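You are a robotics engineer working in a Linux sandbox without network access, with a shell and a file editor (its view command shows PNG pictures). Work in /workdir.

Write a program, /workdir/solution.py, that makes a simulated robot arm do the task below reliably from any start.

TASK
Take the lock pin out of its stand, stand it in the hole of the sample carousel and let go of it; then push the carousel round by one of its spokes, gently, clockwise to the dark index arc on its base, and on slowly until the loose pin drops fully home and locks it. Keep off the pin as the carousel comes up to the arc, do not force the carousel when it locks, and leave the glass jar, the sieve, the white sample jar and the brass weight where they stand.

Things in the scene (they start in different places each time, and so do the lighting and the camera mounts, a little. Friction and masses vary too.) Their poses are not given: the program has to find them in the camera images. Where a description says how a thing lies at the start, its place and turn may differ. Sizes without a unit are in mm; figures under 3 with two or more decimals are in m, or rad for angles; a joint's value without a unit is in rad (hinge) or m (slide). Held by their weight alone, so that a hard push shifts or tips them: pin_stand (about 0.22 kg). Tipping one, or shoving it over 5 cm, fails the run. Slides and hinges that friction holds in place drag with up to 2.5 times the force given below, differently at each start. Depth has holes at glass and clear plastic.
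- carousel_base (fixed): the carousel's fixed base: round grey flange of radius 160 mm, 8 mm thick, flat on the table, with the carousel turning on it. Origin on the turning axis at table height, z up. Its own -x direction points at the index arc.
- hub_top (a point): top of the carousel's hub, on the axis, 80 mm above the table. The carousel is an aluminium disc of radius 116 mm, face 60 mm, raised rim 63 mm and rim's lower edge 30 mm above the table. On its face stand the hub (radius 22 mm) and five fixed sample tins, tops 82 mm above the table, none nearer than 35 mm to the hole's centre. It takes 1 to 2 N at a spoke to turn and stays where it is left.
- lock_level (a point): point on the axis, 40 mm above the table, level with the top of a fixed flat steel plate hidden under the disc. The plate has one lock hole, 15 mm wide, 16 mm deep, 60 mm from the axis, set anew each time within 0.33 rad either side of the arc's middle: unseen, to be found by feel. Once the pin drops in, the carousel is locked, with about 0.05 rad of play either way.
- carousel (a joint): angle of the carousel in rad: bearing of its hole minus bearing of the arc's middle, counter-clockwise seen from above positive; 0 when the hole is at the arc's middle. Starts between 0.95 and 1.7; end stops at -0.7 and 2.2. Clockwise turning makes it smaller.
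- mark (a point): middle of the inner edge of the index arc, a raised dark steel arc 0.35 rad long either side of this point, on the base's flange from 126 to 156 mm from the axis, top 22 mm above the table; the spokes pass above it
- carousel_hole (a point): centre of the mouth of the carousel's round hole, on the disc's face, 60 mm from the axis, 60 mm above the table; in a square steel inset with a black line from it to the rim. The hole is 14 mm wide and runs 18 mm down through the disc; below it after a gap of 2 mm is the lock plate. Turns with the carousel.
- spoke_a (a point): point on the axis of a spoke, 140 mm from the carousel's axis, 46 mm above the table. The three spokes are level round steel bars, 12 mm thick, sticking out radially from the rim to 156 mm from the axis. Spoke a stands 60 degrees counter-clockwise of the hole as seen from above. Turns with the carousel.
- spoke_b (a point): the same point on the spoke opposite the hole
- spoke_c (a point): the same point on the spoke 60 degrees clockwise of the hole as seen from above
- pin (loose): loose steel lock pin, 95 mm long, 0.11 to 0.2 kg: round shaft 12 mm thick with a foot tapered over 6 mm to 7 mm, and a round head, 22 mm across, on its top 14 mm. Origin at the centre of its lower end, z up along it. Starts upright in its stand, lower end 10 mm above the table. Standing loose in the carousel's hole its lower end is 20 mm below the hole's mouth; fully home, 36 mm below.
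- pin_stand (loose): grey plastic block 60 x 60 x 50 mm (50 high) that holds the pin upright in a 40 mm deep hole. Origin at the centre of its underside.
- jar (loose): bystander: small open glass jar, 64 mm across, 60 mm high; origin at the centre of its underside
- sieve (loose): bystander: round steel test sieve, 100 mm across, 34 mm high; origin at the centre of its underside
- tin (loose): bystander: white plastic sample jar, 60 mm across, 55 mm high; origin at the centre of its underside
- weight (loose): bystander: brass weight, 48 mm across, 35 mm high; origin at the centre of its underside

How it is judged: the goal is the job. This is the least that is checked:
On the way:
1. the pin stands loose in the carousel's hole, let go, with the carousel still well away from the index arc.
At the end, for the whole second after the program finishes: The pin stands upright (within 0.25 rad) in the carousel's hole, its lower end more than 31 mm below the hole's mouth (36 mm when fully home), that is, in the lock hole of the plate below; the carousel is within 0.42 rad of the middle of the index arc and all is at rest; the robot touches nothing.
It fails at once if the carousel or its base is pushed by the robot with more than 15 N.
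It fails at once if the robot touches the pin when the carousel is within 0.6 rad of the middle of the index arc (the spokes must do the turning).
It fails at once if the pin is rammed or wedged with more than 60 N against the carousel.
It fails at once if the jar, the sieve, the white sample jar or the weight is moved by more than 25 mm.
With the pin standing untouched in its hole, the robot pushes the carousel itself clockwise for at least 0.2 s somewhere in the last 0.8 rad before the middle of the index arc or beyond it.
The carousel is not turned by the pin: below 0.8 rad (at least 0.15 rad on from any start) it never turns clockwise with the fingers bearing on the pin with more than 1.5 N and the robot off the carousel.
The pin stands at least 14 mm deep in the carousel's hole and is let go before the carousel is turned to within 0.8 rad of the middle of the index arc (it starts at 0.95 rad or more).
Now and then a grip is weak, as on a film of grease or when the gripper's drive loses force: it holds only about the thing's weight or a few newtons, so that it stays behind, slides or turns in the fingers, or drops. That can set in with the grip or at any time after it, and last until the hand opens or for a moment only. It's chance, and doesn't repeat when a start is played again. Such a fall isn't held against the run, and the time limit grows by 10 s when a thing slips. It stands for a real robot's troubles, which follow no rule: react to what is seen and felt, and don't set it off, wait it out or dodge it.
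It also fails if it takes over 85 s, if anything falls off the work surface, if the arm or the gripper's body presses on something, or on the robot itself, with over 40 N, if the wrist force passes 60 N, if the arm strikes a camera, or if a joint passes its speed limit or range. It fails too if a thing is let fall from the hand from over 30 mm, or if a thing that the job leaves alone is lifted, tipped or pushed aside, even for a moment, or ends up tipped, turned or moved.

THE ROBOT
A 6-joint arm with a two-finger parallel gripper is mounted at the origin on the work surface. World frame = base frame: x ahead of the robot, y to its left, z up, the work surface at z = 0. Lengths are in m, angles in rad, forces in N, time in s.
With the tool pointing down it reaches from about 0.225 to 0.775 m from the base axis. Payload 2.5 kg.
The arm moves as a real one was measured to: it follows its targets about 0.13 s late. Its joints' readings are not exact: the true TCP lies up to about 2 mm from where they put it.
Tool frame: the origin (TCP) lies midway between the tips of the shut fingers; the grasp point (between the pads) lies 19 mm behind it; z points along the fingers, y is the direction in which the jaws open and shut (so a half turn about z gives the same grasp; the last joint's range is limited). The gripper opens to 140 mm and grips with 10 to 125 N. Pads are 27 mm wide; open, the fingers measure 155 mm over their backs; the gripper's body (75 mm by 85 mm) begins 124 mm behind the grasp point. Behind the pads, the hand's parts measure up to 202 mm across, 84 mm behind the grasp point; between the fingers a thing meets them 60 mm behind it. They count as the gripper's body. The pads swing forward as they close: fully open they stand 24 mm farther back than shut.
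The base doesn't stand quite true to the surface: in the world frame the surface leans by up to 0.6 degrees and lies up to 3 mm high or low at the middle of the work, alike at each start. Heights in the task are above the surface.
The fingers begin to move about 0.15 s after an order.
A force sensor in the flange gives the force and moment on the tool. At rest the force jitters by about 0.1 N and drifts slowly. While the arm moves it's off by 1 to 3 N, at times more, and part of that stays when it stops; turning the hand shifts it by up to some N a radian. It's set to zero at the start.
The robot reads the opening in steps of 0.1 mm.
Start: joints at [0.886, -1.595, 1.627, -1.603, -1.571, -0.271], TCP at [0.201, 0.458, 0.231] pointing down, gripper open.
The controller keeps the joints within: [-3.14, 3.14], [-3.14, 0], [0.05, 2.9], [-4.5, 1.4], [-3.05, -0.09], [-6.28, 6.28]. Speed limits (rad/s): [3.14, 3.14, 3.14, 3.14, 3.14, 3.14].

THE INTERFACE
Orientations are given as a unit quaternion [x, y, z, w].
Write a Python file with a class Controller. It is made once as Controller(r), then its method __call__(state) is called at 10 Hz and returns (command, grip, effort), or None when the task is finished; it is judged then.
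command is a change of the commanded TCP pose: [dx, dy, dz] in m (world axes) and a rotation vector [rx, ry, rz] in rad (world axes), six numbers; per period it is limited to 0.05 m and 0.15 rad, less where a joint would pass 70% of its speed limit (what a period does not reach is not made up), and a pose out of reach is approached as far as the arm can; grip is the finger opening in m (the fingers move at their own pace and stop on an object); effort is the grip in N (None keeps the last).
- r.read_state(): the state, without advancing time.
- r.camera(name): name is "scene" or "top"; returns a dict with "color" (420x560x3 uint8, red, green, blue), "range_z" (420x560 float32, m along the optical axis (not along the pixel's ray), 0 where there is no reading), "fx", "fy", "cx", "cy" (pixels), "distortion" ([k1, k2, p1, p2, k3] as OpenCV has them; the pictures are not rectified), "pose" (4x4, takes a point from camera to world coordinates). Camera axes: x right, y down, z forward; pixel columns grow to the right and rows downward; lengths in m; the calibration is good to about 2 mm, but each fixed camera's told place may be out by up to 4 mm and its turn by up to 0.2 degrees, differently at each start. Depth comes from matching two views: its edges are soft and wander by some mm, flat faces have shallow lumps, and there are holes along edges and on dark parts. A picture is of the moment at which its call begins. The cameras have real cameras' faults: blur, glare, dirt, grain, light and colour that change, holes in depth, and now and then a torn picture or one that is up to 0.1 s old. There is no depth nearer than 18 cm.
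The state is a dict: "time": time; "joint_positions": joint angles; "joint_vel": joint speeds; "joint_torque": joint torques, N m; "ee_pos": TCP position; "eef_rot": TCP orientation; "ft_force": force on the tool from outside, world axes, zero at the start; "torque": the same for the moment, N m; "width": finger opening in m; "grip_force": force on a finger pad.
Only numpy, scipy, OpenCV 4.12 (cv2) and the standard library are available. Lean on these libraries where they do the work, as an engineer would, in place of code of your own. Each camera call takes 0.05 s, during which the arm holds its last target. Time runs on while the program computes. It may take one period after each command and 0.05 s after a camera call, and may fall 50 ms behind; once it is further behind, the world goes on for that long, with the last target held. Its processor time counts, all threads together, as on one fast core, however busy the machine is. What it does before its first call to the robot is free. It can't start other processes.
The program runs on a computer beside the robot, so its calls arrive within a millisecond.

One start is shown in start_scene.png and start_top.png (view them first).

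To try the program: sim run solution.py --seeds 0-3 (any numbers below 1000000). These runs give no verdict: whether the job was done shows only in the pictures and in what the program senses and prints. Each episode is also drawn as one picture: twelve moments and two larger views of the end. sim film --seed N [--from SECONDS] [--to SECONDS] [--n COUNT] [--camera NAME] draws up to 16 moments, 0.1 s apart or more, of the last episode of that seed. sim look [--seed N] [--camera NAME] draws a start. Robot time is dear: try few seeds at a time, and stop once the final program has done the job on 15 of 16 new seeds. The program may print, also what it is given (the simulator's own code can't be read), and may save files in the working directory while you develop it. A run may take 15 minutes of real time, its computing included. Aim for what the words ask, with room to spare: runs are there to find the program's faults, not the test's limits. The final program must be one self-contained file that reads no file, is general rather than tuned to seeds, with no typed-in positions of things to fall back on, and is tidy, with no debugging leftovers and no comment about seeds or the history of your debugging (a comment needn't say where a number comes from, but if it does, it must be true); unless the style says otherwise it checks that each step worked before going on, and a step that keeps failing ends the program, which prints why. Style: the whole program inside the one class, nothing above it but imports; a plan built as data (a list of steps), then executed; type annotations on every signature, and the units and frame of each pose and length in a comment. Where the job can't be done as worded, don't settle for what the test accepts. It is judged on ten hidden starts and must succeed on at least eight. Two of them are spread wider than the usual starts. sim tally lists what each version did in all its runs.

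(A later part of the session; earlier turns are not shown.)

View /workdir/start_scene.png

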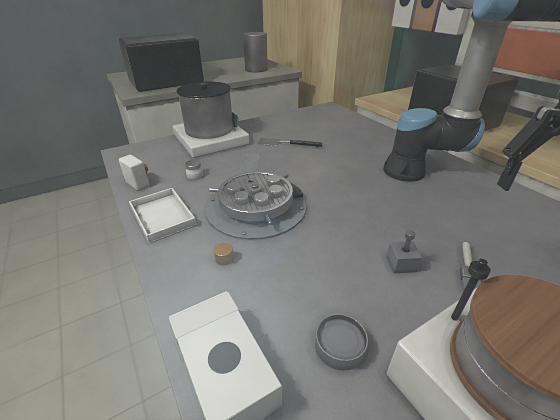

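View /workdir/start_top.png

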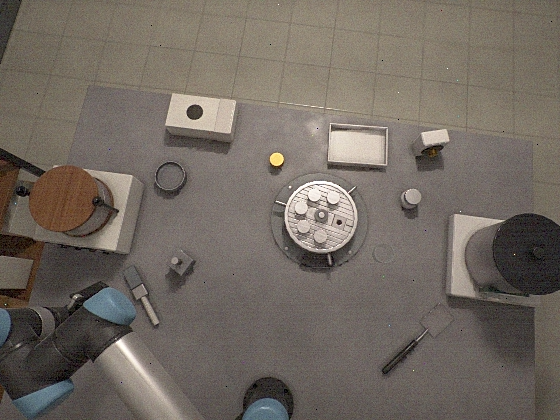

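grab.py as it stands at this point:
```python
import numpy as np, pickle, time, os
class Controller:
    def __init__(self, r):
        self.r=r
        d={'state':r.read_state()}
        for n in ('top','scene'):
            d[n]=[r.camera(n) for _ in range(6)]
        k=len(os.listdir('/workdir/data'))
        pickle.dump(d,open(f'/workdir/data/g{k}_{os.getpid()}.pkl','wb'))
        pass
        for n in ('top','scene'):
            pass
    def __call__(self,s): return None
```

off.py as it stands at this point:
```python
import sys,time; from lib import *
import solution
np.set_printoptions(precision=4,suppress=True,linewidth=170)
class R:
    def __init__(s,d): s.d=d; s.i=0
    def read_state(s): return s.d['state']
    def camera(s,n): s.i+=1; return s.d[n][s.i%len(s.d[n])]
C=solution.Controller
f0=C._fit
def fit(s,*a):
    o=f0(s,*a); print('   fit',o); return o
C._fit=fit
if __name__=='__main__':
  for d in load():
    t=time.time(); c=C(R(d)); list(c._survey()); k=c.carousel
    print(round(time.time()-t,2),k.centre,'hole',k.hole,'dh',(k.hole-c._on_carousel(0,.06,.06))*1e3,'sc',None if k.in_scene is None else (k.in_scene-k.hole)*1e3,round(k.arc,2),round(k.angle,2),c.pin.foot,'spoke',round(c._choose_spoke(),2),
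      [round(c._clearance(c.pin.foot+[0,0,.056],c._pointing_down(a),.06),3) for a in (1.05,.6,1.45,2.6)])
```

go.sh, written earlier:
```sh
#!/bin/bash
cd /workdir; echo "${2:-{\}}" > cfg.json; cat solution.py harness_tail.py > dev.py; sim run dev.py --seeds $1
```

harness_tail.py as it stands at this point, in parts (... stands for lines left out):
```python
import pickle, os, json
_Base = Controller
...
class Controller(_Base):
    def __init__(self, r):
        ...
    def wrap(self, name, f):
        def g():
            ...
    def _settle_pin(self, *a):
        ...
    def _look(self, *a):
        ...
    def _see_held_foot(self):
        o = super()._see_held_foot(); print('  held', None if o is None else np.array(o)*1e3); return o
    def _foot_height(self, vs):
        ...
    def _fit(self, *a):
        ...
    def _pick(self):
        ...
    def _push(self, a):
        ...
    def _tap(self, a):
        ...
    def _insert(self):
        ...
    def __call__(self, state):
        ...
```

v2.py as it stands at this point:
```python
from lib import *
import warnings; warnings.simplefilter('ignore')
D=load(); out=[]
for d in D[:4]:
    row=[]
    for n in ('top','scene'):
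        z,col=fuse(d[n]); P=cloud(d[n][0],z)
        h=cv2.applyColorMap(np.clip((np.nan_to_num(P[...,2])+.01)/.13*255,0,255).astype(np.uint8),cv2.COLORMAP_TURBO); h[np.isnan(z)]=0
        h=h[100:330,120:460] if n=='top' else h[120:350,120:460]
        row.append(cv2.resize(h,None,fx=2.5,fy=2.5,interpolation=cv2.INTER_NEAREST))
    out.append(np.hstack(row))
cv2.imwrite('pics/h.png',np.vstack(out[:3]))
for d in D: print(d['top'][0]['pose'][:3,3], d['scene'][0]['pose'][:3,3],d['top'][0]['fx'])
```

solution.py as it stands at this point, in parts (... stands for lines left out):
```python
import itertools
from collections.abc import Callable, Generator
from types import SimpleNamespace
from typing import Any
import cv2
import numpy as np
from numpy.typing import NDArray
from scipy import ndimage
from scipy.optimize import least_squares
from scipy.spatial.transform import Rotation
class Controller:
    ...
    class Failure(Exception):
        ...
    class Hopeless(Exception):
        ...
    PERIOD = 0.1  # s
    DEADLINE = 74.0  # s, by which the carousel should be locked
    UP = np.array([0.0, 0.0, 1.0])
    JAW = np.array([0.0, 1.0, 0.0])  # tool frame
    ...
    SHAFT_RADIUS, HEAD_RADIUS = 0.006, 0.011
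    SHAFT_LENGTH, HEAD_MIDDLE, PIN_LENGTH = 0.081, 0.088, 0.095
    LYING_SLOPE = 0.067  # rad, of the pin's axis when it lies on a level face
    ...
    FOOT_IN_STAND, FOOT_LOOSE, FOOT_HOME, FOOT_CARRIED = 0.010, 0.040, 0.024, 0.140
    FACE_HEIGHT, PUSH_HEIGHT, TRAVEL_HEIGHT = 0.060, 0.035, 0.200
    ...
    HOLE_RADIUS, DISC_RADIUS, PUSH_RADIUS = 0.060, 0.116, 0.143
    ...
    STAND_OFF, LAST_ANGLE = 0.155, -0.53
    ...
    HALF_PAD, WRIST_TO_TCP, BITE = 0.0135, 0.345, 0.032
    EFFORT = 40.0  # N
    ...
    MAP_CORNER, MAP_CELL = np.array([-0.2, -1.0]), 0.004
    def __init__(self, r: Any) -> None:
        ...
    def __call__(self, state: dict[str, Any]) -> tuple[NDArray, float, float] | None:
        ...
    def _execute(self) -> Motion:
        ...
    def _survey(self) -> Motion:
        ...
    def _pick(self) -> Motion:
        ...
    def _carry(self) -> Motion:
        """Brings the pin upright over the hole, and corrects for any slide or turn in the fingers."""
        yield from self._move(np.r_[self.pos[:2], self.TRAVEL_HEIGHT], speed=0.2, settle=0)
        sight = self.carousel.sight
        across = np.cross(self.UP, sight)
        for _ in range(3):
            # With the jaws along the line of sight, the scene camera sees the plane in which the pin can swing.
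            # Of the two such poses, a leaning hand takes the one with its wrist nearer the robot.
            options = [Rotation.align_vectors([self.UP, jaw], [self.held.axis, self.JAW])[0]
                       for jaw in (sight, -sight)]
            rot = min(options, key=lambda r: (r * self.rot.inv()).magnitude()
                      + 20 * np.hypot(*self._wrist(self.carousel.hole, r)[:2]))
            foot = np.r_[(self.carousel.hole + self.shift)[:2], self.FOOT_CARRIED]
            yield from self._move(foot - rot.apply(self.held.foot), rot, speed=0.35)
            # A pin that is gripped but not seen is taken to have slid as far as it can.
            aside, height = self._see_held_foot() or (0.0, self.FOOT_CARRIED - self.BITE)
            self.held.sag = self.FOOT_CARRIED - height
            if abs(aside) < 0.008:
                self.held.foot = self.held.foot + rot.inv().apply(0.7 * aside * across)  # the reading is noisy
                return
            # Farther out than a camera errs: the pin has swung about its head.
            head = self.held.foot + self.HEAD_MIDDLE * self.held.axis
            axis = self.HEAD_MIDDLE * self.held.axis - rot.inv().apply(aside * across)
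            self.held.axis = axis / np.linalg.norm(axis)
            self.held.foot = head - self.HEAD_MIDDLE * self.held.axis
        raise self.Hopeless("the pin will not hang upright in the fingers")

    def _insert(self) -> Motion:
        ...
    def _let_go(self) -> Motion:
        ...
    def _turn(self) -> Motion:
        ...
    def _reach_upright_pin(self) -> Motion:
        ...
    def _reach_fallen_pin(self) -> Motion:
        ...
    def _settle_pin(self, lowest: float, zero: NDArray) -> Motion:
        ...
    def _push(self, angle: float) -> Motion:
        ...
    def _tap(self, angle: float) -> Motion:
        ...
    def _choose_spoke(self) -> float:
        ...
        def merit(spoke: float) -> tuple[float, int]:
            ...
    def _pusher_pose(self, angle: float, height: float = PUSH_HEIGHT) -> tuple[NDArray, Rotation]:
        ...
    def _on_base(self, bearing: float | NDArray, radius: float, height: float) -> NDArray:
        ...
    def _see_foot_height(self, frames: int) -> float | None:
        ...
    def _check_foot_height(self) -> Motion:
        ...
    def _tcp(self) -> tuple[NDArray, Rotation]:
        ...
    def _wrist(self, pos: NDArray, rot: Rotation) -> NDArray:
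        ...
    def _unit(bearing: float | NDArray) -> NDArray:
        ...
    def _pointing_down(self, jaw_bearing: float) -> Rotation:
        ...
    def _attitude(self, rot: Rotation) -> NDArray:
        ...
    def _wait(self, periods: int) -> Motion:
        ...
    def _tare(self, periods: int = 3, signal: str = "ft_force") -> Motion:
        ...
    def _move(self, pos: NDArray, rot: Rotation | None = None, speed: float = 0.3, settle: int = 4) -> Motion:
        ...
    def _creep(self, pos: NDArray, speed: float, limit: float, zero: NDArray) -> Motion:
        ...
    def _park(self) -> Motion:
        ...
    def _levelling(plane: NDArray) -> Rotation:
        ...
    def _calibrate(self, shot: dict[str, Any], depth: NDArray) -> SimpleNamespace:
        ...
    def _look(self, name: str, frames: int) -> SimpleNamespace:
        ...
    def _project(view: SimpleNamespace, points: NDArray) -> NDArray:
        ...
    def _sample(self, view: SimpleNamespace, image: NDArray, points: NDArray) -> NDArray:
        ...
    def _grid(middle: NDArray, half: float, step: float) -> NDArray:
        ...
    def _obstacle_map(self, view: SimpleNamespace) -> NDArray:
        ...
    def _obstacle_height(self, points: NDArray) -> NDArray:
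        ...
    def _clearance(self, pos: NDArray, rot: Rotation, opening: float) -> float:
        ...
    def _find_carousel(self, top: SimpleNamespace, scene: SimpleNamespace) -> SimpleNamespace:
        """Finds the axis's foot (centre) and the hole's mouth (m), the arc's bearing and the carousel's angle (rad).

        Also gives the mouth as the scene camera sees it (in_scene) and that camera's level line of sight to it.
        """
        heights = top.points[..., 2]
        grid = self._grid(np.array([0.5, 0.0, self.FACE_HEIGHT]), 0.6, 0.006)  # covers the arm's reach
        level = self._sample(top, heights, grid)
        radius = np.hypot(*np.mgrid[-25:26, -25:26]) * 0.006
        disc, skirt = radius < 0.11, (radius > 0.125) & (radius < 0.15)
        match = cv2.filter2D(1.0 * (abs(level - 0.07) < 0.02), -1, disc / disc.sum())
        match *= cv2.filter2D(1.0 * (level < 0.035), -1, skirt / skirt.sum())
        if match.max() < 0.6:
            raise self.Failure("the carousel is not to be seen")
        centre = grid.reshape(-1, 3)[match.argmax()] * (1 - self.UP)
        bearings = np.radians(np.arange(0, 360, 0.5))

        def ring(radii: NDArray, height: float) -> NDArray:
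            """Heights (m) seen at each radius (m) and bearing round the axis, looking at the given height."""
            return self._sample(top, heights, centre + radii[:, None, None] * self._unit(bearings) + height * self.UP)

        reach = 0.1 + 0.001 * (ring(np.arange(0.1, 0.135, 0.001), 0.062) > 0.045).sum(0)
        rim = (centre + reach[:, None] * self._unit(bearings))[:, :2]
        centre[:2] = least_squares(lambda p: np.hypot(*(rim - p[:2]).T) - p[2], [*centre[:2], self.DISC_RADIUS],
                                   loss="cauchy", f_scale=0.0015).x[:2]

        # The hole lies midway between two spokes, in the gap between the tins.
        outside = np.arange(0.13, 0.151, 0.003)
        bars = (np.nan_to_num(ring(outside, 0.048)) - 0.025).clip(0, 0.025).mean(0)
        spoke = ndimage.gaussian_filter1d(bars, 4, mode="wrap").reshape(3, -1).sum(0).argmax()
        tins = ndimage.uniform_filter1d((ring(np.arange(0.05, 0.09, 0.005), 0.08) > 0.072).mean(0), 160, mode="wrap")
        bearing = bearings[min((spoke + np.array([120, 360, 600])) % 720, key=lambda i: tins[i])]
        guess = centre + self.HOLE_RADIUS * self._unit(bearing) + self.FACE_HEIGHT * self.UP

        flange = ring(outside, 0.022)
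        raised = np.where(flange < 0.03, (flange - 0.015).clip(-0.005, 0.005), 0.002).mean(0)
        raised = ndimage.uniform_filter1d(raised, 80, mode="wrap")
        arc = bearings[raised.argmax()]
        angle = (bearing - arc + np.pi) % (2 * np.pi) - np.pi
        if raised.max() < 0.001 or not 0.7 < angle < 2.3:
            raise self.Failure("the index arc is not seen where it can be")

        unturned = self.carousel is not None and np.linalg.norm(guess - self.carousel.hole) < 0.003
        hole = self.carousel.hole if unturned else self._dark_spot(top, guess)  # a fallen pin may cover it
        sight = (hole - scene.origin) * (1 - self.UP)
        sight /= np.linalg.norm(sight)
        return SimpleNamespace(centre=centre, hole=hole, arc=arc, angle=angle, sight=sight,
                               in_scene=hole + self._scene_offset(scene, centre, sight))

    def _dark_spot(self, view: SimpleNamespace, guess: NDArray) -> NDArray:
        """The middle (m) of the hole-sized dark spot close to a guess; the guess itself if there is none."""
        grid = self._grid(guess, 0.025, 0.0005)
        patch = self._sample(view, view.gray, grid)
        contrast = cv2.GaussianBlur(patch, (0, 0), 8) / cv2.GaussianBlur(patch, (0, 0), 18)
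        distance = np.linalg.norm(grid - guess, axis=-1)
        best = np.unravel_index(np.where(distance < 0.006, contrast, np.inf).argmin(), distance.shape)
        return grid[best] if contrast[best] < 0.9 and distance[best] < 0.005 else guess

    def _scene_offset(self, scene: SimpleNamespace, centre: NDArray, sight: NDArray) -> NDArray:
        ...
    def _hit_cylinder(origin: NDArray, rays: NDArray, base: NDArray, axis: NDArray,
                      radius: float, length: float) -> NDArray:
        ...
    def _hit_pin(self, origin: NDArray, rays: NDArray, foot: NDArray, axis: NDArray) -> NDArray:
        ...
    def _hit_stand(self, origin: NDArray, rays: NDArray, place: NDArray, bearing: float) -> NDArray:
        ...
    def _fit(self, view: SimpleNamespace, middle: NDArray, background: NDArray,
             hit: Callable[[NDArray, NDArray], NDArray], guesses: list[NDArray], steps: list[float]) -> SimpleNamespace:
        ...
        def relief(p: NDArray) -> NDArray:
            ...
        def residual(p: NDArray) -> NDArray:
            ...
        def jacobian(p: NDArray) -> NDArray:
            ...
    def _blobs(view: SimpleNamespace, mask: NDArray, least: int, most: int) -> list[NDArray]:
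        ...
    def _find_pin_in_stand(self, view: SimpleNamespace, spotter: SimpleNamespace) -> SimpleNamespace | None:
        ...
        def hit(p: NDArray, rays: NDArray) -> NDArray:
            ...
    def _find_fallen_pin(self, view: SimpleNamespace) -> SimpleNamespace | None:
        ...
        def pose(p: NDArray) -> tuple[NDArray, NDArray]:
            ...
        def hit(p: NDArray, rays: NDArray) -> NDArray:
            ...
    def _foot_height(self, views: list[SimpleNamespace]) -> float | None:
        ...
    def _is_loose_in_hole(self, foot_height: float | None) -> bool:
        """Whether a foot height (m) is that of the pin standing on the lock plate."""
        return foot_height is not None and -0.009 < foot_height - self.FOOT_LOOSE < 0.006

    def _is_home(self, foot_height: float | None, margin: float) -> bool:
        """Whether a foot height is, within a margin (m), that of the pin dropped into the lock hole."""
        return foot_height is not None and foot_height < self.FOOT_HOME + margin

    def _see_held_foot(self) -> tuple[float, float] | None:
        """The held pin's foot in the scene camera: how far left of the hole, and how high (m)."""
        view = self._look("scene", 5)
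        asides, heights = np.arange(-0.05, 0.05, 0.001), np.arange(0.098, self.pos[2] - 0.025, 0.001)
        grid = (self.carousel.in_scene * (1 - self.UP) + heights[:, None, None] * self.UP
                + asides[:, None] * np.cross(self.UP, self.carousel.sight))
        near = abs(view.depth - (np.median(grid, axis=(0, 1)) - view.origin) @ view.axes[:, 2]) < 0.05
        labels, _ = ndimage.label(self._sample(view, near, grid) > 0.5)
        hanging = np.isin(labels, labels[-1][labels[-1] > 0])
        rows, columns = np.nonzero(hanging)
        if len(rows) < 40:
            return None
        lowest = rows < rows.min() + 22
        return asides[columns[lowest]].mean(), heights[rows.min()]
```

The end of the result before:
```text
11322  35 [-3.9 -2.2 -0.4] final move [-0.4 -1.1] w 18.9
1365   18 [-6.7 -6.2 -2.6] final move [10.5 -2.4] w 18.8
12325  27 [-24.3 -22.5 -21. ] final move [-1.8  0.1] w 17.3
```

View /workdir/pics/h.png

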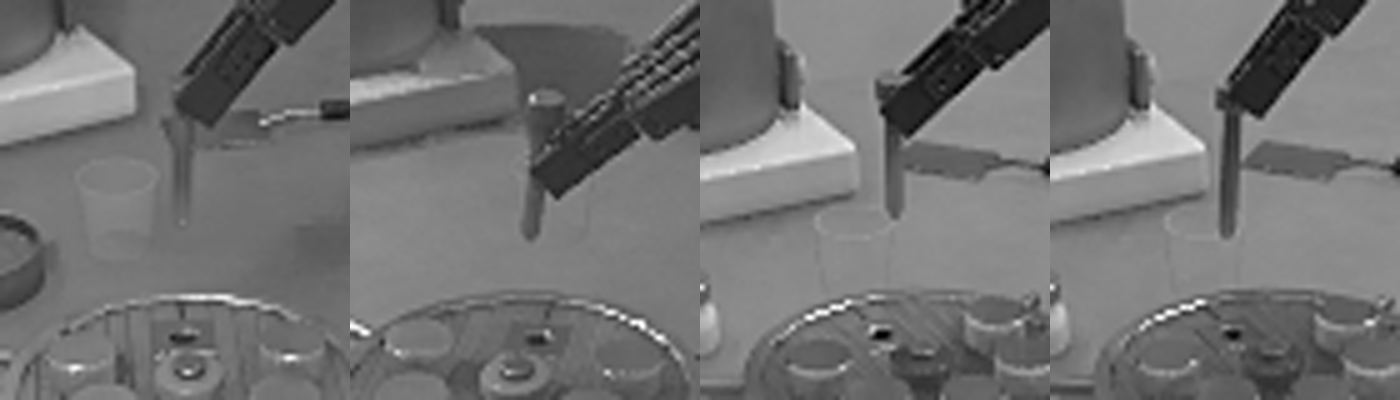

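```bash
cd /workdir; python3 - <<'E'
s=open('solution.py').read()
def rep(a,b):
    global s
    assert s.count(a)==1,(s.count(a),a)
    s=s.replace(a,b)
rep("""        across = np.cross(self.UP, sight)
        for _ in range(3):
""","""        for _ in range(4):
""")
rep("""[self.held.axis, self.JAW])[0]
""","""[self.held.axis, self.JAW], [np.inf, 1])[0]
""")
rep("""            aside, height = self._see_held_foot() or (0.0, self.FOOT_CARRIED - self.BITE)
            self.held.sag = self.FOOT_CARRIED - height
            if abs(aside) < 0.008:
                self.held.foot = self.held.foot + rot.inv().apply(0.7 * aside * across)  # the reading is noisy
""","""            offset, height = self._see_held_foot() or (np.zeros(3), self.FOOT_CARRIED - self.BITE)
            self.held.sag = self.FOOT_CARRIED - height
            if np.linalg.norm(offset) < 0.006:
                self.held.foot = self.held.foot + rot.inv().apply(0.7 * offset)  # the reading is noisy
""")
rep("rot.inv().apply(aside * across)","rot.inv().apply(offset)")
a=s.index("    def _see_held_foot(")
s=s[:a]+'''    def _see_held_foot(self) -> tuple[NDArray, float] | None:
        """The held pin's foot as the scene camera sees it: its level offset from the hole, and its height (m)."""
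        view = self._look("scene", 5)
        hole, sight = self.carousel.in_scene * (1 - self.UP), self.carousel.sight
        across = np.cross(self.UP, sight)
        asides, heights = np.arange(-0.05, 0.05, 0.001), np.arange(0.098, self.pos[2] - 0.025, 0.001)
        grid = hole + heights[:, None, None] * self.UP + asides[:, None] * across  # a sheet facing the camera
        near = abs(view.depth - (grid.mean((0, 1)) - view.origin) @ view.axes[:, 2]) < 0.05
        labels, _ = ndimage.label(self._sample(view, near, grid) > 0.5)
        rows, columns = np.nonzero(np.isin(labels, labels[-1][labels[-1] > 0]))  # what hangs from the fingers
        if len(rows) < 40:
            return None
        end = rows < rows.min() + 22
        u, v = self._project(view, grid[rows[end], columns[end]]).round().astype(int).T
        beyond = np.nanpercentile((view.points[v, u] - hole) @ sight, 25) + 0.005  # from the near side to the axis
        beyond = beyond if abs(beyond) > 0.006 else 0.0  # depth is too coarse to tell less
        return asides[columns[end]].mean() * across + beyond * sight, heights[rows.min()]
'''
open('solution.py','w').write(s)
h=open('harness_tail.py').read()
h=h.replace("np.array(o)*1e3","np.r_[o[0][:2],o[1]]*1e3")
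open('harness_tail.py','w').write(h)
t=open('hv2.py').read()
t=t.replace("    print(f[8","    c.carousel=car; c._look=lambda *a:v; c.pos=l['tcp']; o=c._see_held_foot(); print(f[8:-4].ljust(6),o and M@o[0][:2]*1e3,o and round(o[1]*1e3)); continue\n    print(f[8").replace("cv2.imwrite","#")
open('hv3.py','w').write(t)
E
python3 hv3.py;  awk 'length>120{print FILENAME": "FNR}' solution.py; f() { ./go.sh "$@" | grep -v -e drawn -e printed; }; f 26-26 '{"drop":["carry",2.1]}'
```

```text
0      [-1.1 -0. ] 140
21914  [0. 0.] 136
64628  [1.4 0. ] 137
30535  [-2.  0.] 138
64081  [1.1 0. ] 138
20090  [1.3 0. ] 125
23987  [ 4. -0.] 141
32904  [ 2.3 -0. ] 141
52900  [-0.3  0. ] 142
58555  [-1.4  0. ] 136
21435  [-2.6 -0. ] 139
51048  [-0.8  0. ] 138
10911  [-1.7 -0. ] 135
58792  [0.4 0. ] 142
1982   [-1.8  0. ] 142
60364  [-2.8 -0. ] 142
5318   [-1.3  0. ] 121
60197  [ 2. -0.] 139
42621  [-0.9 -0. ] 140
25808  [-0.5  0. ] 141
9297   [5. 0.] 135
46779  [-0.4 -0. ] 131
23496  [-2.8  0. ] 135
11322  [-0.3 -0. ] 137
1365   [-7. -0.] 143
12325  [  2.8 -19. ] 129
seed 26: ran (74.0 s, 0.2 s of it while the program computed)
  peaks (forces smoothed over 0.04 s; joint_speed as a share of its limit): {'wrist_N': 9.82, 'joint_speed': 0.66}
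    /workdir/data/run63601.pkl
    [0.5-0.5] survey angle 1.36 c [ 0.5256 -0.1166] pin namespace(foot=array([0.4348, 0.2295, 0.01  ]), axis=array([0., 0., 1.])) seated False
    [0.5-8.0] pick shift [0. 0. 0.] namespace(foot=array([-0.   , -0.   ,  0.056]), axis=array([ 0.,  0., -1.]), width=0.020114999999999997)
    10.7 s: step 'carry' failed: the pin slipped out of the fingers
      fit [ 0.4887 -0.1309  0.0681 -1.732   0.05  ] 0.25 1.23
      fit [ 0.489  -0.1311  0.0679 -1.7384  0.0525] 0.24 1.27
    [10.7-15.1] survey angle 1.36 c [ 0.5254 -0.1165] pin namespace(foot=array([ 0.4969, -0.0844,  0.0647]), axis=array([-0.1664, -0.9838,  0.0669])) seated False
    27.3 s: the fingers grip with only 4.8 N
    [15.1-28.4] pick shift [0. 0. 0.] namespace(foot=array([ 0.0609, -0.    ,  0.065 ]), axis=array([-0.6844,  0.    , -0.7291]), width=0.018774)
      held [ 11.7775  12.1807 133.    ]
      held [  1.6411  -0.8153 136.    ]
    [32.6-40.4] insert foot-hole [ -0.1552   0.1486 -19.502 ] pecks 1
      foot height [36.9, 36.4]
      push 69.5 -0.158 over the lock
      foot height [25.8, 21.2]
      tap 69.7 -0.158 home
      foot height [22.7, 20.5]
    [42.8-72.2] turn angle -0.158 spoke 1.05
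    72.2 s: the pin is home and the carousel is locked.
1 run
```

```bash
cd /workdir; sed -n '/- motion$/,/- finding the carousel/p' solution.py; python3 - <<'E'
import ast
t=ast.parse(open('solution.py').read())
print([type(n).__name__ for n in t.body])
for n in ast.walk(t):
    if isinstance(n,ast.FunctionDef):
        if n.returns is None or any(a.annotation is None and a.arg!='self' for a in n.args.args): print('unannotated',n.name)
        if not ast.get_docstring(n): print('nodoc',n.name)
E
python3 -m pyflakes solution.py 2>&1 | head
```

```bash
cd /workdir; sim run solution.py --seeds 1000-1007
```

```text
    # ------------------------------------------------------------------ motion

    def _tcp(self) -> tuple[NDArray, Rotation]:
        """The measured TCP pose."""
        to_table = self.table_rot.inv()
        pos, rot = self.state["ee_pos"], Rotation.from_quat(self.state["eef_rot"])  # world frame
        return to_table.apply(pos - self.table_pos), to_table * rot

    def _wrist(self, pos: NDArray, rot: Rotation) -> NDArray:
        """The wrist's place for a TCP pose."""
        return pos - self.WRIST_TO_TCP * rot.apply(self.UP)

    @staticmethod
    def _unit(bearing: float | NDArray) -> NDArray:
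        """The level unit vector at a bearing."""
        return np.stack([np.cos(bearing), np.sin(bearing), np.zeros_like(bearing)], -1)

    def _pointing_down(self, jaw_bearing: float) -> Rotation:
        """The tool pointing down with its jaws along a bearing; of the two, that nearer the parked turn."""
        jaws = self._unit(jaw_bearing + np.array([0.0, np.pi]))
        options = [Rotation.from_matrix(np.c_[np.cross(self.UP, jaw), jaw, -self.UP]) for jaw in jaws]
        return min(options, key=lambda r: (r * self.parked[1].inv()).magnitude())

    def _attitude(self, rot: Rotation) -> NDArray:
        """The tool's lean about x and y, and its turn about z, from the parked pose (rad)."""
        change = rot * self.parked[1].inv()
        lean = Rotation.align_vectors(change.apply(self.UP), self.UP)[0]
        return np.r_[lean.as_rotvec()[:2], (lean.inv() * change).as_rotvec()[2]]

    def _wait(self, periods: int) -> Motion:
        """Lets periods pass, watching that a held pin stays between the fingers."""
        for _ in range(periods):
            yield
            if self.held is not None and self.state["width"] < self.held.width - 0.007:
                raise self.Failure("the pin slipped out of the fingers")

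    def _tare(self, periods: int = 3, signal: str = "ft_force") -> Motion:
        """Returns the mean wrist force (N) or torque (N m), in world axes, over some periods."""
        readings = []
        for _ in range(periods):
            yield from self._wait(1)
            readings.append(self.state[signal])
        return np.mean(readings, axis=0)

    def _move(self, pos: NDArray, rot: Rotation | None = None, speed: float = 0.3, settle: int = 4) -> Motion:
        """Eases the TCP along a line to a pose at up to speed (m/s), then waits settle periods."""
        start, attitude = self.pos, self._attitude(self.rot)
        turn = np.zeros(3) if rot is None else self._attitude(rot) - attitude
        length, angle = np.linalg.norm(pos - start), np.linalg.norm(turn)
        # Limits on speed, rate of turn, joint speed and acceleration.
        duration = max(1.5 * length / speed, 1.1 * angle, 0.8 * angle + 2 * length, np.sqrt(5 * length), self.PERIOD)
        for phase in np.linspace(0, 1, int(np.ceil(duration / self.PERIOD)) + 1)[1:]:
            share = phase**2 * (3 - 2 * phase)
            x, y, z = attitude + share * turn
            self.pos = start + share * (pos - start)
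            self.rot = Rotation.from_rotvec([x, y, 0]) * Rotation.from_rotvec([0, 0, z]) * self.parked[1]
            yield from self._wait(1)
        yield from self._wait(settle)
        if settle >= 4:
            # The arm drops what it cannot do in a period, so the command is taken up from where the arm is.
            reached = self._tcp()
            if np.linalg.norm(reached[0] - pos) > 0.002 or (reached[1] * self.rot.inv()).magnitude() > 0.02:
                self.sent = reached
                yield from self._wait(6)
                if np.linalg.norm(self._tcp()[0] - pos) > 0.004:
                    raise self.Hopeless("the arm cannot reach its target")

    def _creep(self, pos: NDArray, speed: float, limit: float, zero: NDArray) -> Motion:
        """Moves the TCP towards pos at speed (m/s); stops and returns True at a resistance of limit (N)."""
        start, length = self.pos, np.linalg.norm(pos - self.pos)
        periods = int(np.ceil(length / (speed * self.PERIOD)))
        for count in range(1, periods + 3):
            self.pos = start + min(count / periods, 1.0) * (pos - start)
            yield from self._wait(1)
            brushed = self.held is None and self.state["grip_force"] > 0.4  # empty pads feel contact first
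            if brushed or (self.state["ft_force"] - zero) @ (start - pos) > limit * length:
                self.pos = self._tcp()[0]
                return True
        return False

    def _park(self) -> Motion:
        """Lifts the hand and takes it back to where it started."""
        yield from self._move(np.r_[self.pos[:2], max(self.pos[2], self.TRAVEL_HEIGHT)], speed=0.25, settle=0)
        yield from self._move(*self.parked, speed=0.45)

    # ------------------------------------------------------------------ cameras

    @staticmethod
    def _levelling(plane: NDArray) -> Rotation:
        """Table axes to world axes, for the world plane z = plane . (x, y, 1)."""
        return Rotation.from_rotvec([plane[1], -plane[0], 0.0])

    def _calibrate(self, shot: dict[str, Any], depth: NDArray) -> SimpleNamespace:
        """A camera's origin (m), axes and pixel rays in the table frame, levelled on the table that it sees."""
        matrix = np.array([[shot["fx"], 0, shot["cx"]], [0, shot["fy"], shot["cy"]], [0, 0, 1]])
        pixels = np.indices(depth.shape, float)[::-1].reshape(2, -1).T.copy()
        flat = cv2.undistortPoints(pixels[:, None], matrix, shot["distortion"]).reshape(*depth.shape, 2)
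        axes, origin = shot["pose"][:3, :3], shot["pose"][:3, 3]  # world frame, as are rays and points
        rays = np.dstack([flat, np.ones(depth.shape)]) @ axes.T
        points = (origin + rays * depth[..., None])[::3, ::3].reshape(-1, 3)
        points = points[(np.hypot(*points.T[:2]) < 0.85) & (points[:, 0] > 0.15) & (abs(points[:, 2]) < 0.03)]
        basis = np.c_[points[:, :2], np.ones(len(points))]
        keep = np.ones(len(points), bool)
        for band in (0.01, 0.006, 0.004, 0.003, 0.003):
            plane = np.linalg.lstsq(basis[keep], points[keep, 2], rcond=None)[0]
            keep = abs(basis @ plane - points[:, 2]) < band
        level = self._levelling(plane).as_matrix()
        return SimpleNamespace(plane=plane, matrix=matrix, distortion=shot["distortion"], rays=rays @ level,
                               axes=level.T @ axes, origin=(origin - plane[2] * self.UP) @ level)

    def _look(self, name: str, frames: int) -> SimpleNamespace:
        """The median of several pictures: gray, depth (m along the optical axis, or NaN) and points (m)."""
        shots = [self.r.camera(name) for _ in range(frames)]
        depths = np.sort([shot["range_z"] for shot in shots], axis=0)
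        valid = (depths > 0).sum(0)
        depth = np.take_along_axis(depths, (frames - 1 - valid // 2)[None], 0)[0].astype(float)
        depth[valid <= frames // 3] = np.nan
        gray = np.median([cv2.cvtColor(shot["color"], cv2.COLOR_RGB2GRAY) for shot in shots], axis=0)
        if name not in self.cameras:
            self.cameras[name] = self._calibrate(shots[0], depth)
        camera = self.cameras[name]
        return SimpleNamespace(**vars(camera), gray=gray, depth=depth,
                               points=camera.origin + camera.rays * depth[..., None])

    @staticmethod
    def _project(view: SimpleNamespace, points: NDArray) -> NDArray:
        """The pixels (column, row) at which points appear."""
        local = (points.reshape(-1, 3) - view.origin) @ view.axes
        pixels = cv2.projectPoints(local, np.zeros(3), np.zeros(3), view.matrix, view.distortion)[0]
        return pixels.reshape(*points.shape[:-1], 2).astype(np.float32)

    def _sample(self, view: SimpleNamespace, image: NDArray, points: NDArray) -> NDArray:
        """An image's values where a grid of points appears."""
        return cv2.remap(image.astype(np.float32), self._project(view, points), None, cv2.INTER_LINEAR)

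    @staticmethod
    def _grid(middle: NDArray, half: float, step: float) -> NDArray:
        """A level square of points round middle, half (m) to each side, step (m) apart."""
        x, y = np.mgrid[-half:half + step / 2:step, -half:half + step / 2:step]
        return middle + np.dstack([x, y, np.zeros_like(x)])

    # ------------------------------------------------------------------ obstacles

    def _obstacle_map(self, view: SimpleNamespace) -> NDArray:
        """The greatest height (m) in and next to each cell, without the arm; holes in depth count as glass."""
        glass = view.rays[ndimage.binary_opening(np.isnan(view.depth), iterations=1)]
        glass = view.origin + glass * ((0.06 - view.origin[2]) / glass[:, 2:])
        points = np.r_[view.points[view.points[..., 2] < 0.32], glass]
        cells = ((points[:, :2] - self.MAP_CORNER) / self.MAP_CELL).round().astype(int).clip(0, 499)
        heights = np.zeros((500, 500))
        np.maximum.at(heights, tuple(cells.T), points[:, 2])
        return ndimage.maximum_filter(ndimage.median_filter(heights, 3), 3)

    def _obstacle_height(self, points: NDArray) -> NDArray:
        """The height (m) of what stands under each point."""
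        cells = (points[:, :2] - self.MAP_CORNER) / self.MAP_CELL
        return ndimage.map_coordinates(self.obstacles, cells.T, order=0)

    def _clearance(self, pos: NDArray, rot: Rotation, opening: float) -> float:
        """The least height (m) of the hand above the obstacles, for a TCP pose and an opening (m)."""
        stations = (0.0, 0.06, 0.1, 0.24, 0.4)  # m behind the TCP; the outline is in the tool frame
        outline = []
        for back in np.arange(0.0, 0.4, 0.008):
            half_x = np.interp(back, stations, (self.HALF_PAD, self.HALF_PAD, 0.038, 0.045, 0.06))
            half_y = np.interp(back, stations, (opening / 2 + 0.008, opening / 2 + 0.015, 0.08, 0.08, 0.06))
            ys = np.linspace(opening / 2 if back < 0.075 else 0.0, half_y, 3)
            outline += itertools.product((-half_x, 0.0, half_x), np.r_[ys, -ys], (-back,))
        points = pos + rot.apply(outline)
        return float(np.min(points[:, 2] - self._obstacle_height(points)))

    # ------------------------------------------------------------------ finding the carousel
['Import', 'ImportFrom', 'ImportFrom', 'ImportFrom', 'Import', 'Import', 'ImportFrom', 'ImportFrom', 'ImportFrom', 'ImportFrom', 'ClassDef']
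nodoc __init__
nodoc merit
nodoc relief
nodoc residual
nodoc jacobian
nodoc hit
nodoc hit
```

```text
seed 1000: ran (46.78 s, 0.08 s of it while the program computed)
  peaks (forces smoothed over 0.04 s; joint_speed as a share of its limit): {'wrist_N': 6.44, 'joint_speed': 0.69}
  printed:
    45.0 s: the pin is home and the carousel is locked.
seed 1001: ran (56.11 s, 0.11 s of it while the program computed)
  peaks (forces smoothed over 0.04 s; joint_speed as a share of its limit): {'wrist_N': 3.74, 'joint_speed': 0.49}
  printed:
    0.5 s: step 'survey' failed: the carousel is not to be seen
    54.3 s: the pin is home and the carousel is locked.
seed 1002: ran (58.27 s, 0.17 s of it while the program computed)
  peaks (forces smoothed over 0.04 s; joint_speed as a share of its limit): {'wrist_N': 5.8, 'joint_speed': 0.61}
  printed:
    56.5 s: the pin is home and the carousel is locked.
seed 1003: ran (53.63 s, 0.12 s of it while the program computed)
  peaks (forces smoothed over 0.04 s; joint_speed as a share of its limit): {'wrist_N': 5.05, 'joint_speed': 0.54}
  printed:
    51.8 s: the pin is home and the carousel is locked.
seed 1004: ran (47.73 s, 0.12 s of it while the program computed)
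  peaks (forces smoothed over 0.04 s; joint_speed as a share of its limit): {'wrist_N': 4.77, 'joint_speed': 0.63}
  printed:
    45.9 s: the pin is home and the carousel is locked.
seed 1005: ran (51.4 s, 0.3 s of it while the program computed)
  peaks (forces smoothed over 0.04 s; joint_speed as a share of its limit): {'wrist_N': 6.25, 'joint_speed': 0.7}
  printed:
    49.6 s: the pin is home and the carousel is locked.
seed 1006: ran (52.27 s, 0.17 s of it while the program computed)
  peaks (forces smoothed over 0.04 s; joint_speed as a share of its limit): {'wrist_N': 4.89, 'joint_speed': 0.54}
  printed:
    50.5 s: the pin is home and the carousel is locked.
seed 1007: ran (53.65 s, 0.15 s of it while the program computed)
  peaks (forces smoothed over 0.04 s; joint_speed as a share of its limit): {'wrist_N': 3.81, 'joint_speed': 0.67}
  printed:
    51.8 s: the pin is home and the carousel is locked.
seed 1000 drawn, picture: /workdir/pics/film_48_1000.png
seed 1001 drawn, picture: /workdir/pics/film_48_1001.png
seed 1002 drawn, picture: /workdir/pics/film_48_1002.png
seed 1003 drawn, picture: /workdir/pics/film_48_1003.png
seed 1004 drawn, picture: /workdir/pics/film_48_1004.png
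seed 1005 drawn, picture: /workdir/pics/film_48_1005.png
seed 1006 drawn, picture: /workdir/pics/film_48_1006.png
seed 1007 drawn, picture: /workdir/pics/film_48_1007.png
8 run
```

```bash
cd /workdir; sim run grab.py --seeds 1001-1001 >/dev/null; python3 - <<'E'
from off import *
C._fit=f0
d=load()[-1]; c=C(R(d)); v=c.first_view
H=v.points[...,2]; h=cv2.applyColorMap((np.nan_to_num(H/.12).clip(0,1)*255).astype('u1'),cv2.COLORMAP_TURBO); h[np.isnan(H)]=0
sl=np.s_[110:300,180:400]
cv2.imwrite('pics/h.png',cv2.resize(np.hstack([d['top'][0]['color'][...,::-1][sl],h[sl]]),None,fx=3.5,fy=3.5,interpolation=0))
print([(f['range_z'][sl]==0).sum() for f in d['top']])
E
```

View /workdir/pics/h.png

```text
[np.int64(3773), np.int64(3690), np.int64(4192), np.int64(3743), np.int64(3856), np.int64(4353)]
```

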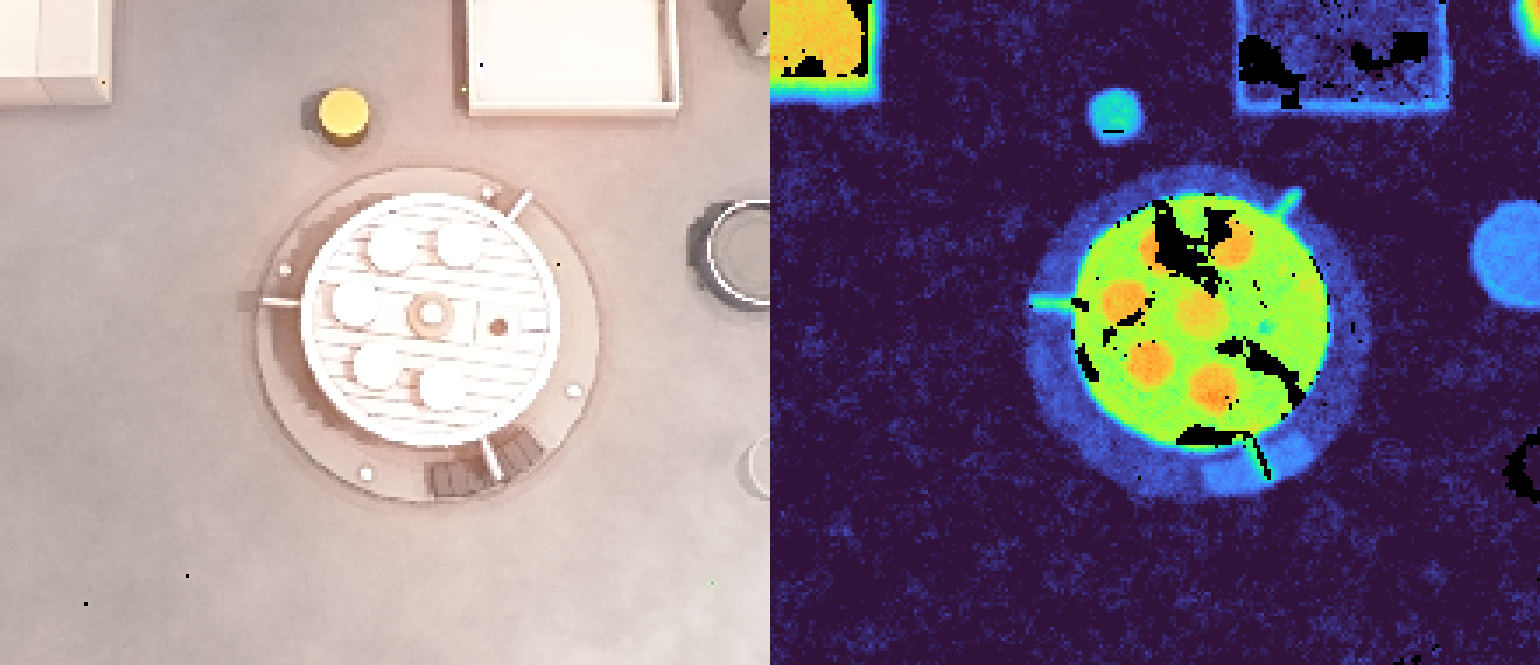

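```bash
cd /workdir; python3 - <<'E'
s=open('solution.py').read()
def rep(a,b):
    global s
    assert s.count(a)==1,(s.count(a),a)
    s=s.replace(a,b)
rep("""        heights = top.points[..., 2]
""","""        heights = np.nan_to_num(top.points[..., 2], nan=self.FACE_HEIGHT)  # glare leaves holes on the bright disc
""")
rep("(np.nan_to_num(ring(outside, 0.048)) - 0.025)","(ring(outside, 0.048) - 0.025)")
rep("# The hole lies midway between two spokes, in the gap between the tins.","# The hole lies midway between two spokes, where there is a dark spot and no tin.")
rep("""        bearing = bearings[min((spoke + np.array([120, 360, 600])) % 720, key=lambda i: tins[i])]
        guess = centre + self.HOLE_RADIUS * self._unit(bearing) + self.FACE_HEIGHT * self.UP
""","""        gaps = (spoke + np.array([120, 360, 600])) % len(bearings)
        guesses = centre + self.HOLE_RADIUS * self._unit(bearings[gaps]) + self.FACE_HEIGHT * self.UP
        spots, brightness = zip(*(self._dark_spot(top, guess) for guess in guesses))
        best = np.argmin(tins[gaps] + brightness)
        bearing, guess = bearings[gaps[best]], guesses[best]
""")
rep("self.carousel.hole if unturned else self._dark_spot(top, guess)","self.carousel.hole if unturned else spots[best]")
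rep('''guess: NDArray) -> NDArray:
        """The middle (m) of the hole-sized dark spot close to a guess; the guess itself if there is none."""''','''guess: NDArray) -> tuple[NDArray, float]:
        """The middle (m) and relative brightness of the hole-sized dark spot close to a guess; else the guess."""''')
rep("return grid[best] if contrast[best] < 0.9 and distance[best] < 0.005 else guess","found = contrast[best] < 0.92 and distance[best] < 0.005\n        return grid[best] if found else guess, contrast[best]")
open('solution.py','w').write(s)
E
awk 'length>120{print FILENAME": "FNR}' solution.py
cat > off3.py <<'E'
from off import *
C._fit=f0
import copy
np.set_printoptions(precision=1)
for d in load():
    c=C(R(d)); list(c._survey()); k=c.carousel; v=c.first_view; out=[f'{k.hole[:2]*1e3} {k.angle:.2f} dh{(k.hole-c._on_base(k.angle,.06,.06))[:2]*1e3}']
    P=np.nan_to_num(v.points); on=(np.hypot(*(P-k.centre)[...,:2].transpose(2,0,1))<.16)&(P[...,2]>.044)
    for frac in (.5,.85,1):
        n=cv2.GaussianBlur(np.random.rand(420,560),(0,0),4); m=on&(n<=np.quantile(n[on],frac))
        e=copy.deepcopy(d)
        for f in e['top']: f['range_z'][m]=0
        c2=C(R(e))
        try: list(c2._survey()); q=c2.carousel; out.append(f'{(q.hole-k.hole)[:2]*1e3}{(q.centre-k.centre)[:2]*1e3} {q.angle-k.angle:.2f}')
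        except Exception as ex: out.append(repr(ex))
    print(' | '.join(out))
E
python3 off3.py
```

```text
[ 562.3 -112.5] 1.33 dh[1.  0.5] | [-0.1  0.4][-0.1 -0.1] 0.00 | [0.  0.1][0.  0.1] 0.00 | [-0.  0.][-0.  0.] 0.00
[576.9 -53.3] 1.36 dh[0.5 1. ] | [-0.4  0.1][0.1 0.1] 0.00 | [-0.4 -0. ][ 0.1 -0. ] 0.00 | [-0.3  0. ][0.2 0. ] 0.00
[514.8 -18.2] 1.16 dh[0.5 0.5] | [-0.3  0.3][ 0.2 -0.2] 0.00 | [0.1 0. ][0.1 0. ] 0.00 | [0.1 0.1][0.1 0.1] 0.00
[ 576.7 -164.6] 1.51 dh[1.  0.5] | [-0.2  0.1][0.3 0.1] 0.00 | [ 0.1 -0. ][ 0.1 -0. ] 0.00 | [-0. -0.][-0. -0.] 0.00
[533.7  59.2] 1.63 dh[-0.5  0.5] | [-0.3 -0. ][ 0.2 -0. ] 0.00 | [-0.3  0. ][0.2 0. ] 0.00 | [-0.4  0.3][ 0.1 -0.2] 0.00
[546.2  -2.6] 0.99 dh[-0.5  0.5] | [-0.1  0. ][-0.1  0. ] 0.00 | [-0.1 -0.4][-0.1  0.1] 0.00 | [-0.  0.][-0.  0.] 0.00
[570.   10.5] 1.44 dh[0.5 0. ] | [-0.2  0.1][-0.2  0.1] 0.00 | [-0.   0.2][-0.   0.2] 0.00 | [0.1 0.1][0.1 0.1] 0.00
[563.9  78.5] 1.54 dh[1. 1.] | [ 0.4 -0.5][-0.1  0. ] 0.00 | [ 0.4 -0.1][-0.1 -0.1] 0.00 | [ 0.3 -0. ][-0.2 -0. ] 0.00
[ 569.9 -121. ] 1.05 dh[ 0.  -1.5] | [0.  0.1][0.  0.1] 0.00 | [0.1 0.1][0.1 0.1] 0.00 | [0.1 0.1][0.1 0.1] 0.00
```

```bash
cd /workdir; md5sum solution.py; sim run solution.py --seeds 2000-2007 | grep -v printed; sim run solution.py --seeds 2008-2015 | grep -v printed
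```

```text
473e33f2afcd2314524ff2967127a47f  solution.py
seed 2000: ran (52.46 s, 0.16 s of it while the program computed)
  peaks (forces smoothed over 0.04 s; joint_speed as a share of its limit): {'wrist_N': 4.88, 'joint_speed': 0.51}
    50.7 s: the pin is home and the carousel is locked.
seed 2001: ran (44.7 s, 0.1 s of it while the program computed)
  peaks (forces smoothed over 0.04 s; joint_speed as a share of its limit): {'wrist_N': 5.56, 'joint_speed': 0.5}
    42.9 s: the pin is home and the carousel is locked.
seed 2002: ran (56.61 s, 0.11 s of it while the program computed)
  peaks (forces smoothed over 0.04 s; joint_speed as a share of its limit): {'wrist_N': 6.32, 'joint_speed': 0.63}
    54.8 s: the pin is home and the carousel is locked.
seed 2003: ran (51.43 s, 0.13 s of it while the program computed)
  peaks (forces smoothed over 0.04 s; joint_speed as a share of its limit): {'wrist_N': 5.09, 'joint_speed': 0.52}
    49.6 s: the pin is home and the carousel is locked.
seed 2004: ran (46.59 s, 0.09 s of it while the program computed)
  peaks (forces smoothed over 0.04 s; joint_speed as a share of its limit): {'wrist_N': 6.42, 'joint_speed': 0.55}
    44.8 s: the pin is home and the carousel is locked.
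seed 2005: ran (44.3 s, 0.1 s of it while the program computed)
  peaks (forces smoothed over 0.04 s; joint_speed as a share of its limit): {'wrist_N': 6.07, 'joint_speed': 0.64}
    42.5 s: the pin is home and the carousel is locked.
seed 2006: ran (56.58 s, 0.08 s of it while the program computed)
  peaks (forces smoothed over 0.04 s; joint_speed as a share of its limit): {'wrist_N': 5.88, 'joint_speed': 0.49}
    54.8 s: the pin is home and the carousel is locked.
seed 2007: ran (57.48 s, 0.07 s of it while the program computed)
  peaks (forces smoothed over 0.04 s; joint_speed as a share of its limit): {'wrist_N': 7.11, 'joint_speed': 0.65}
    55.7 s: the pin is home and the carousel is locked.
seed 2000 drawn, picture: /workdir/pics/film_57_2000.png
seed 2001 drawn, picture: /workdir/pics/film_57_2001.png
seed 2002 drawn, picture: /workdir/pics/film_57_2002.png
seed 2003 drawn, picture: /workdir/pics/film_57_2003.png
seed 2004 drawn, picture: /workdir/pics/film_57_2004.png
seed 2005 drawn, picture: /workdir/pics/film_57_2005.png
seed 2006 drawn, picture: /workdir/pics/film_57_2006.png
seed 2007 drawn, picture: /workdir/pics/film_57_2007.png
8 run
seed 2008: ran (41.18 s, 0.17 s of it while the program computed)
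  peaks (forces smoothed over 0.04 s; joint_speed as a share of its limit): {'wrist_N': 5.81, 'joint_speed': 0.47}
    39.4 s: the pin is home and the carousel is locked.
seed 2009: ran (53.68 s, 0.17 s of it while the program computed)
  peaks (forces smoothed over 0.04 s; joint_speed as a share of its limit): {'wrist_N': 5.53, 'joint_speed': 0.65}
    51.9 s: the pin is home and the carousel is locked.
seed 2010: ran (40.21 s, 0.11 s of it while the program computed)
  peaks (forces smoothed over 0.04 s; joint_speed as a share of its limit): {'wrist_N': 4.91, 'joint_speed': 0.52}
    38.4 s: the pin is home and the carousel is locked.
seed 2011: ran (41.23 s, 0.12 s of it while the program computed)
  peaks (forces smoothed over 0.04 s; joint_speed as a share of its limit): {'wrist_N': 6.24, 'joint_speed': 0.69}
    39.4 s: the pin is home and the carousel is locked.
seed 2012: ran (47.86 s, 0.06 s of it while the program computed)
  peaks (forces smoothed over 0.04 s; joint_speed as a share of its limit): {'wrist_N': 5.73, 'joint_speed': 0.54}
    46.1 s: the pin is home and the carousel is locked.
seed 2013: ran (45.16 s, 0.16 s of it while the program computed)
  peaks (forces smoothed over 0.04 s; joint_speed as a share of its limit): {'wrist_N': 5.51, 'joint_speed': 0.52}
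    43.4 s: the pin is home and the carousel is locked.
seed 2014: ran (46.33 s, 0.12 s of it while the program computed)
  peaks (forces smoothed over 0.04 s; joint_speed as a share of its limit): {'wrist_N': 6.2, 'joint_speed': 0.57}
    44.5 s: the pin is home and the carousel is locked.
seed 2015: ran (46.13 s, 0.12 s of it while the program computed)
  peaks (forces smoothed over 0.04 s; joint_speed as a share of its limit): {'wrist_N': 4.92, 'joint_speed': 0.46}
    44.3 s: the pin is home and the carousel is locked.
seed 2008 drawn, picture: /workdir/pics/film_65_2008.png
seed 2009 drawn, picture: /workdir/pics/film_65_2009.png
seed 2010 drawn, picture: /workdir/pics/film_65_2010.png
seed 2011 drawn, picture: /workdir/pics/film_65_2011.png
seed 2012 drawn, picture: /workdir/pics/film_65_2012.png
seed 2013 drawn, picture: /workdir/pics/film_65_2013.png
seed 2014 drawn, picture: /workdir/pics/film_65_2014.png
seed 2015 drawn, picture: /workdir/pics/film_65_2015.png
8 run
```

```bash
cd /workdir; python3 - <<'E'
import cv2,glob,numpy as np
fs=sorted(glob.glob('pics/film_*_20[01][0-9].png'),key=lambda f:f[-8:]); t=[]
for f in fs:
    im=cv2.imread(f); a=cv2.resize(im[0:225,0:300],(600,450),interpolation=cv2.INTER_CUBIC)[140:400,150:480]; b=im[675:,600:][140:400,150:480]
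    t.append(np.hstack([cv2.resize(a,None,fx=.75,fy=.75),cv2.resize(b,None,fx=.75,fy=.75)]))
cv2.imwrite('pics/h.png',np.vstack([np.hstack(t[i:i+4]) for i in range(0,16,4)]))
E
sim tally | tail -25; md5sum solution.py
```

View /workdir/pics/h.png

```text
versions 1-3: 10 runs
version 4, dev.py: 3 runs, on seeds 1-3; peak wrist force 6 N, highest fall 2 mm, largest shift of a thing to be left alone 0 mm
version 5, dev.py: 2 runs, on seeds 4-5; peak wrist force 6 N, highest fall 123 mm, largest shift of a thing to be left alone 0 mm
version 6, dev.py: 4 runs, on seeds 6-9; peak wrist force 6 N, highest fall 79 mm, largest shift of a thing to be left alone 0 mm
version 7, dev.py: 1 runs, on seeds 7; peak wrist force 6 N, highest fall 77 mm, largest shift of a thing to be left alone 0 mm
version 8, dev.py: 8 runs, on seeds 10-17; peak wrist force 7 N, highest fall 4 mm, largest shift of a thing to be left alone 0 mm
version 9, dev.py: 5 runs, on seeds 18-22; peak wrist force 27 N, highest fall 87 mm, largest shift of a thing to be left alone 0 mm
version 10, dev.py: 5 runs, on seeds 23-27; peak wrist force 6 N, highest fall 112 mm, largest shift of a thing to be left alone 1 mm
version 11, dev.py: 1 runs, on seeds 26; peak wrist force 4 N, highest fall 60 mm, largest shift of a thing to be left alone 0 mm
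version 12, dev.py: 1 runs, on seeds 26; peak wrist force 14 N, highest fall 50 mm, largest shift of a thing to be left alone 0 mm
version 13, dev.py: 1 runs, on seeds 26; peak wrist force 10 N, highest fall 58 mm, largest shift of a thing to be left alone 0 mm
version 14, solution.py: 8 runs, on seeds 1000-1007; peak wrist force 6 N, highest fall 5 mm, largest shift of a thing to be left alone 0 mm
version 15, solution.py as it stands: 16 runs, on seeds 2000-2015; peak wrist force 7 N, highest fall 5 mm, largest shift of a thing to be left alone 0 mm
473e33f2afcd2314524ff2967127a47f  solution.py
```

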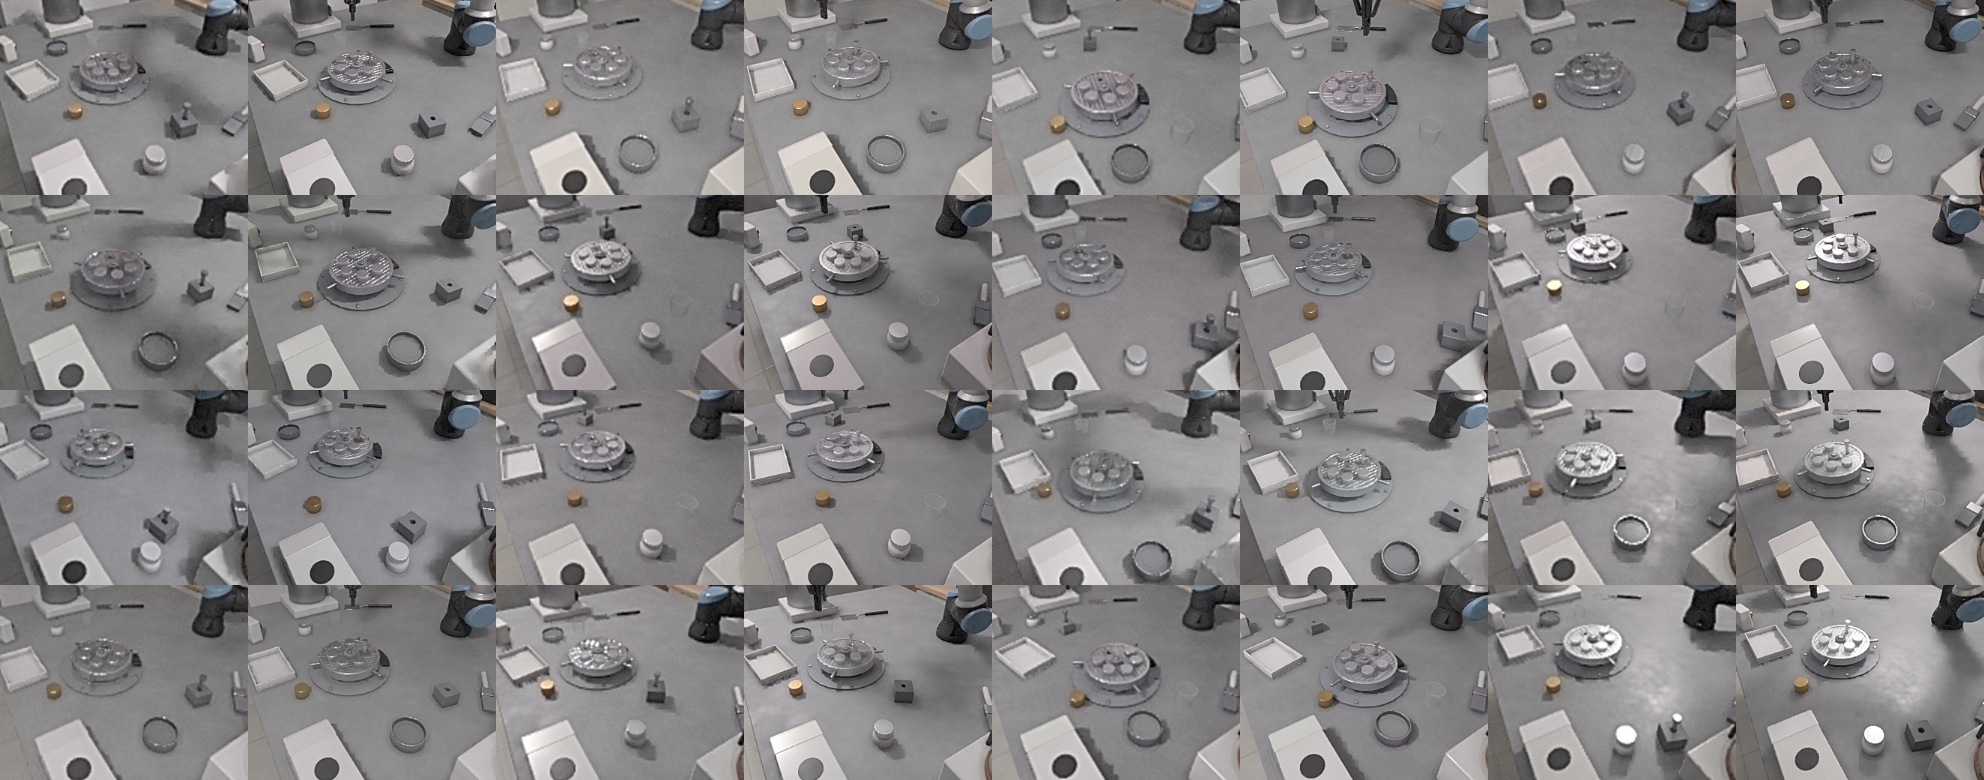

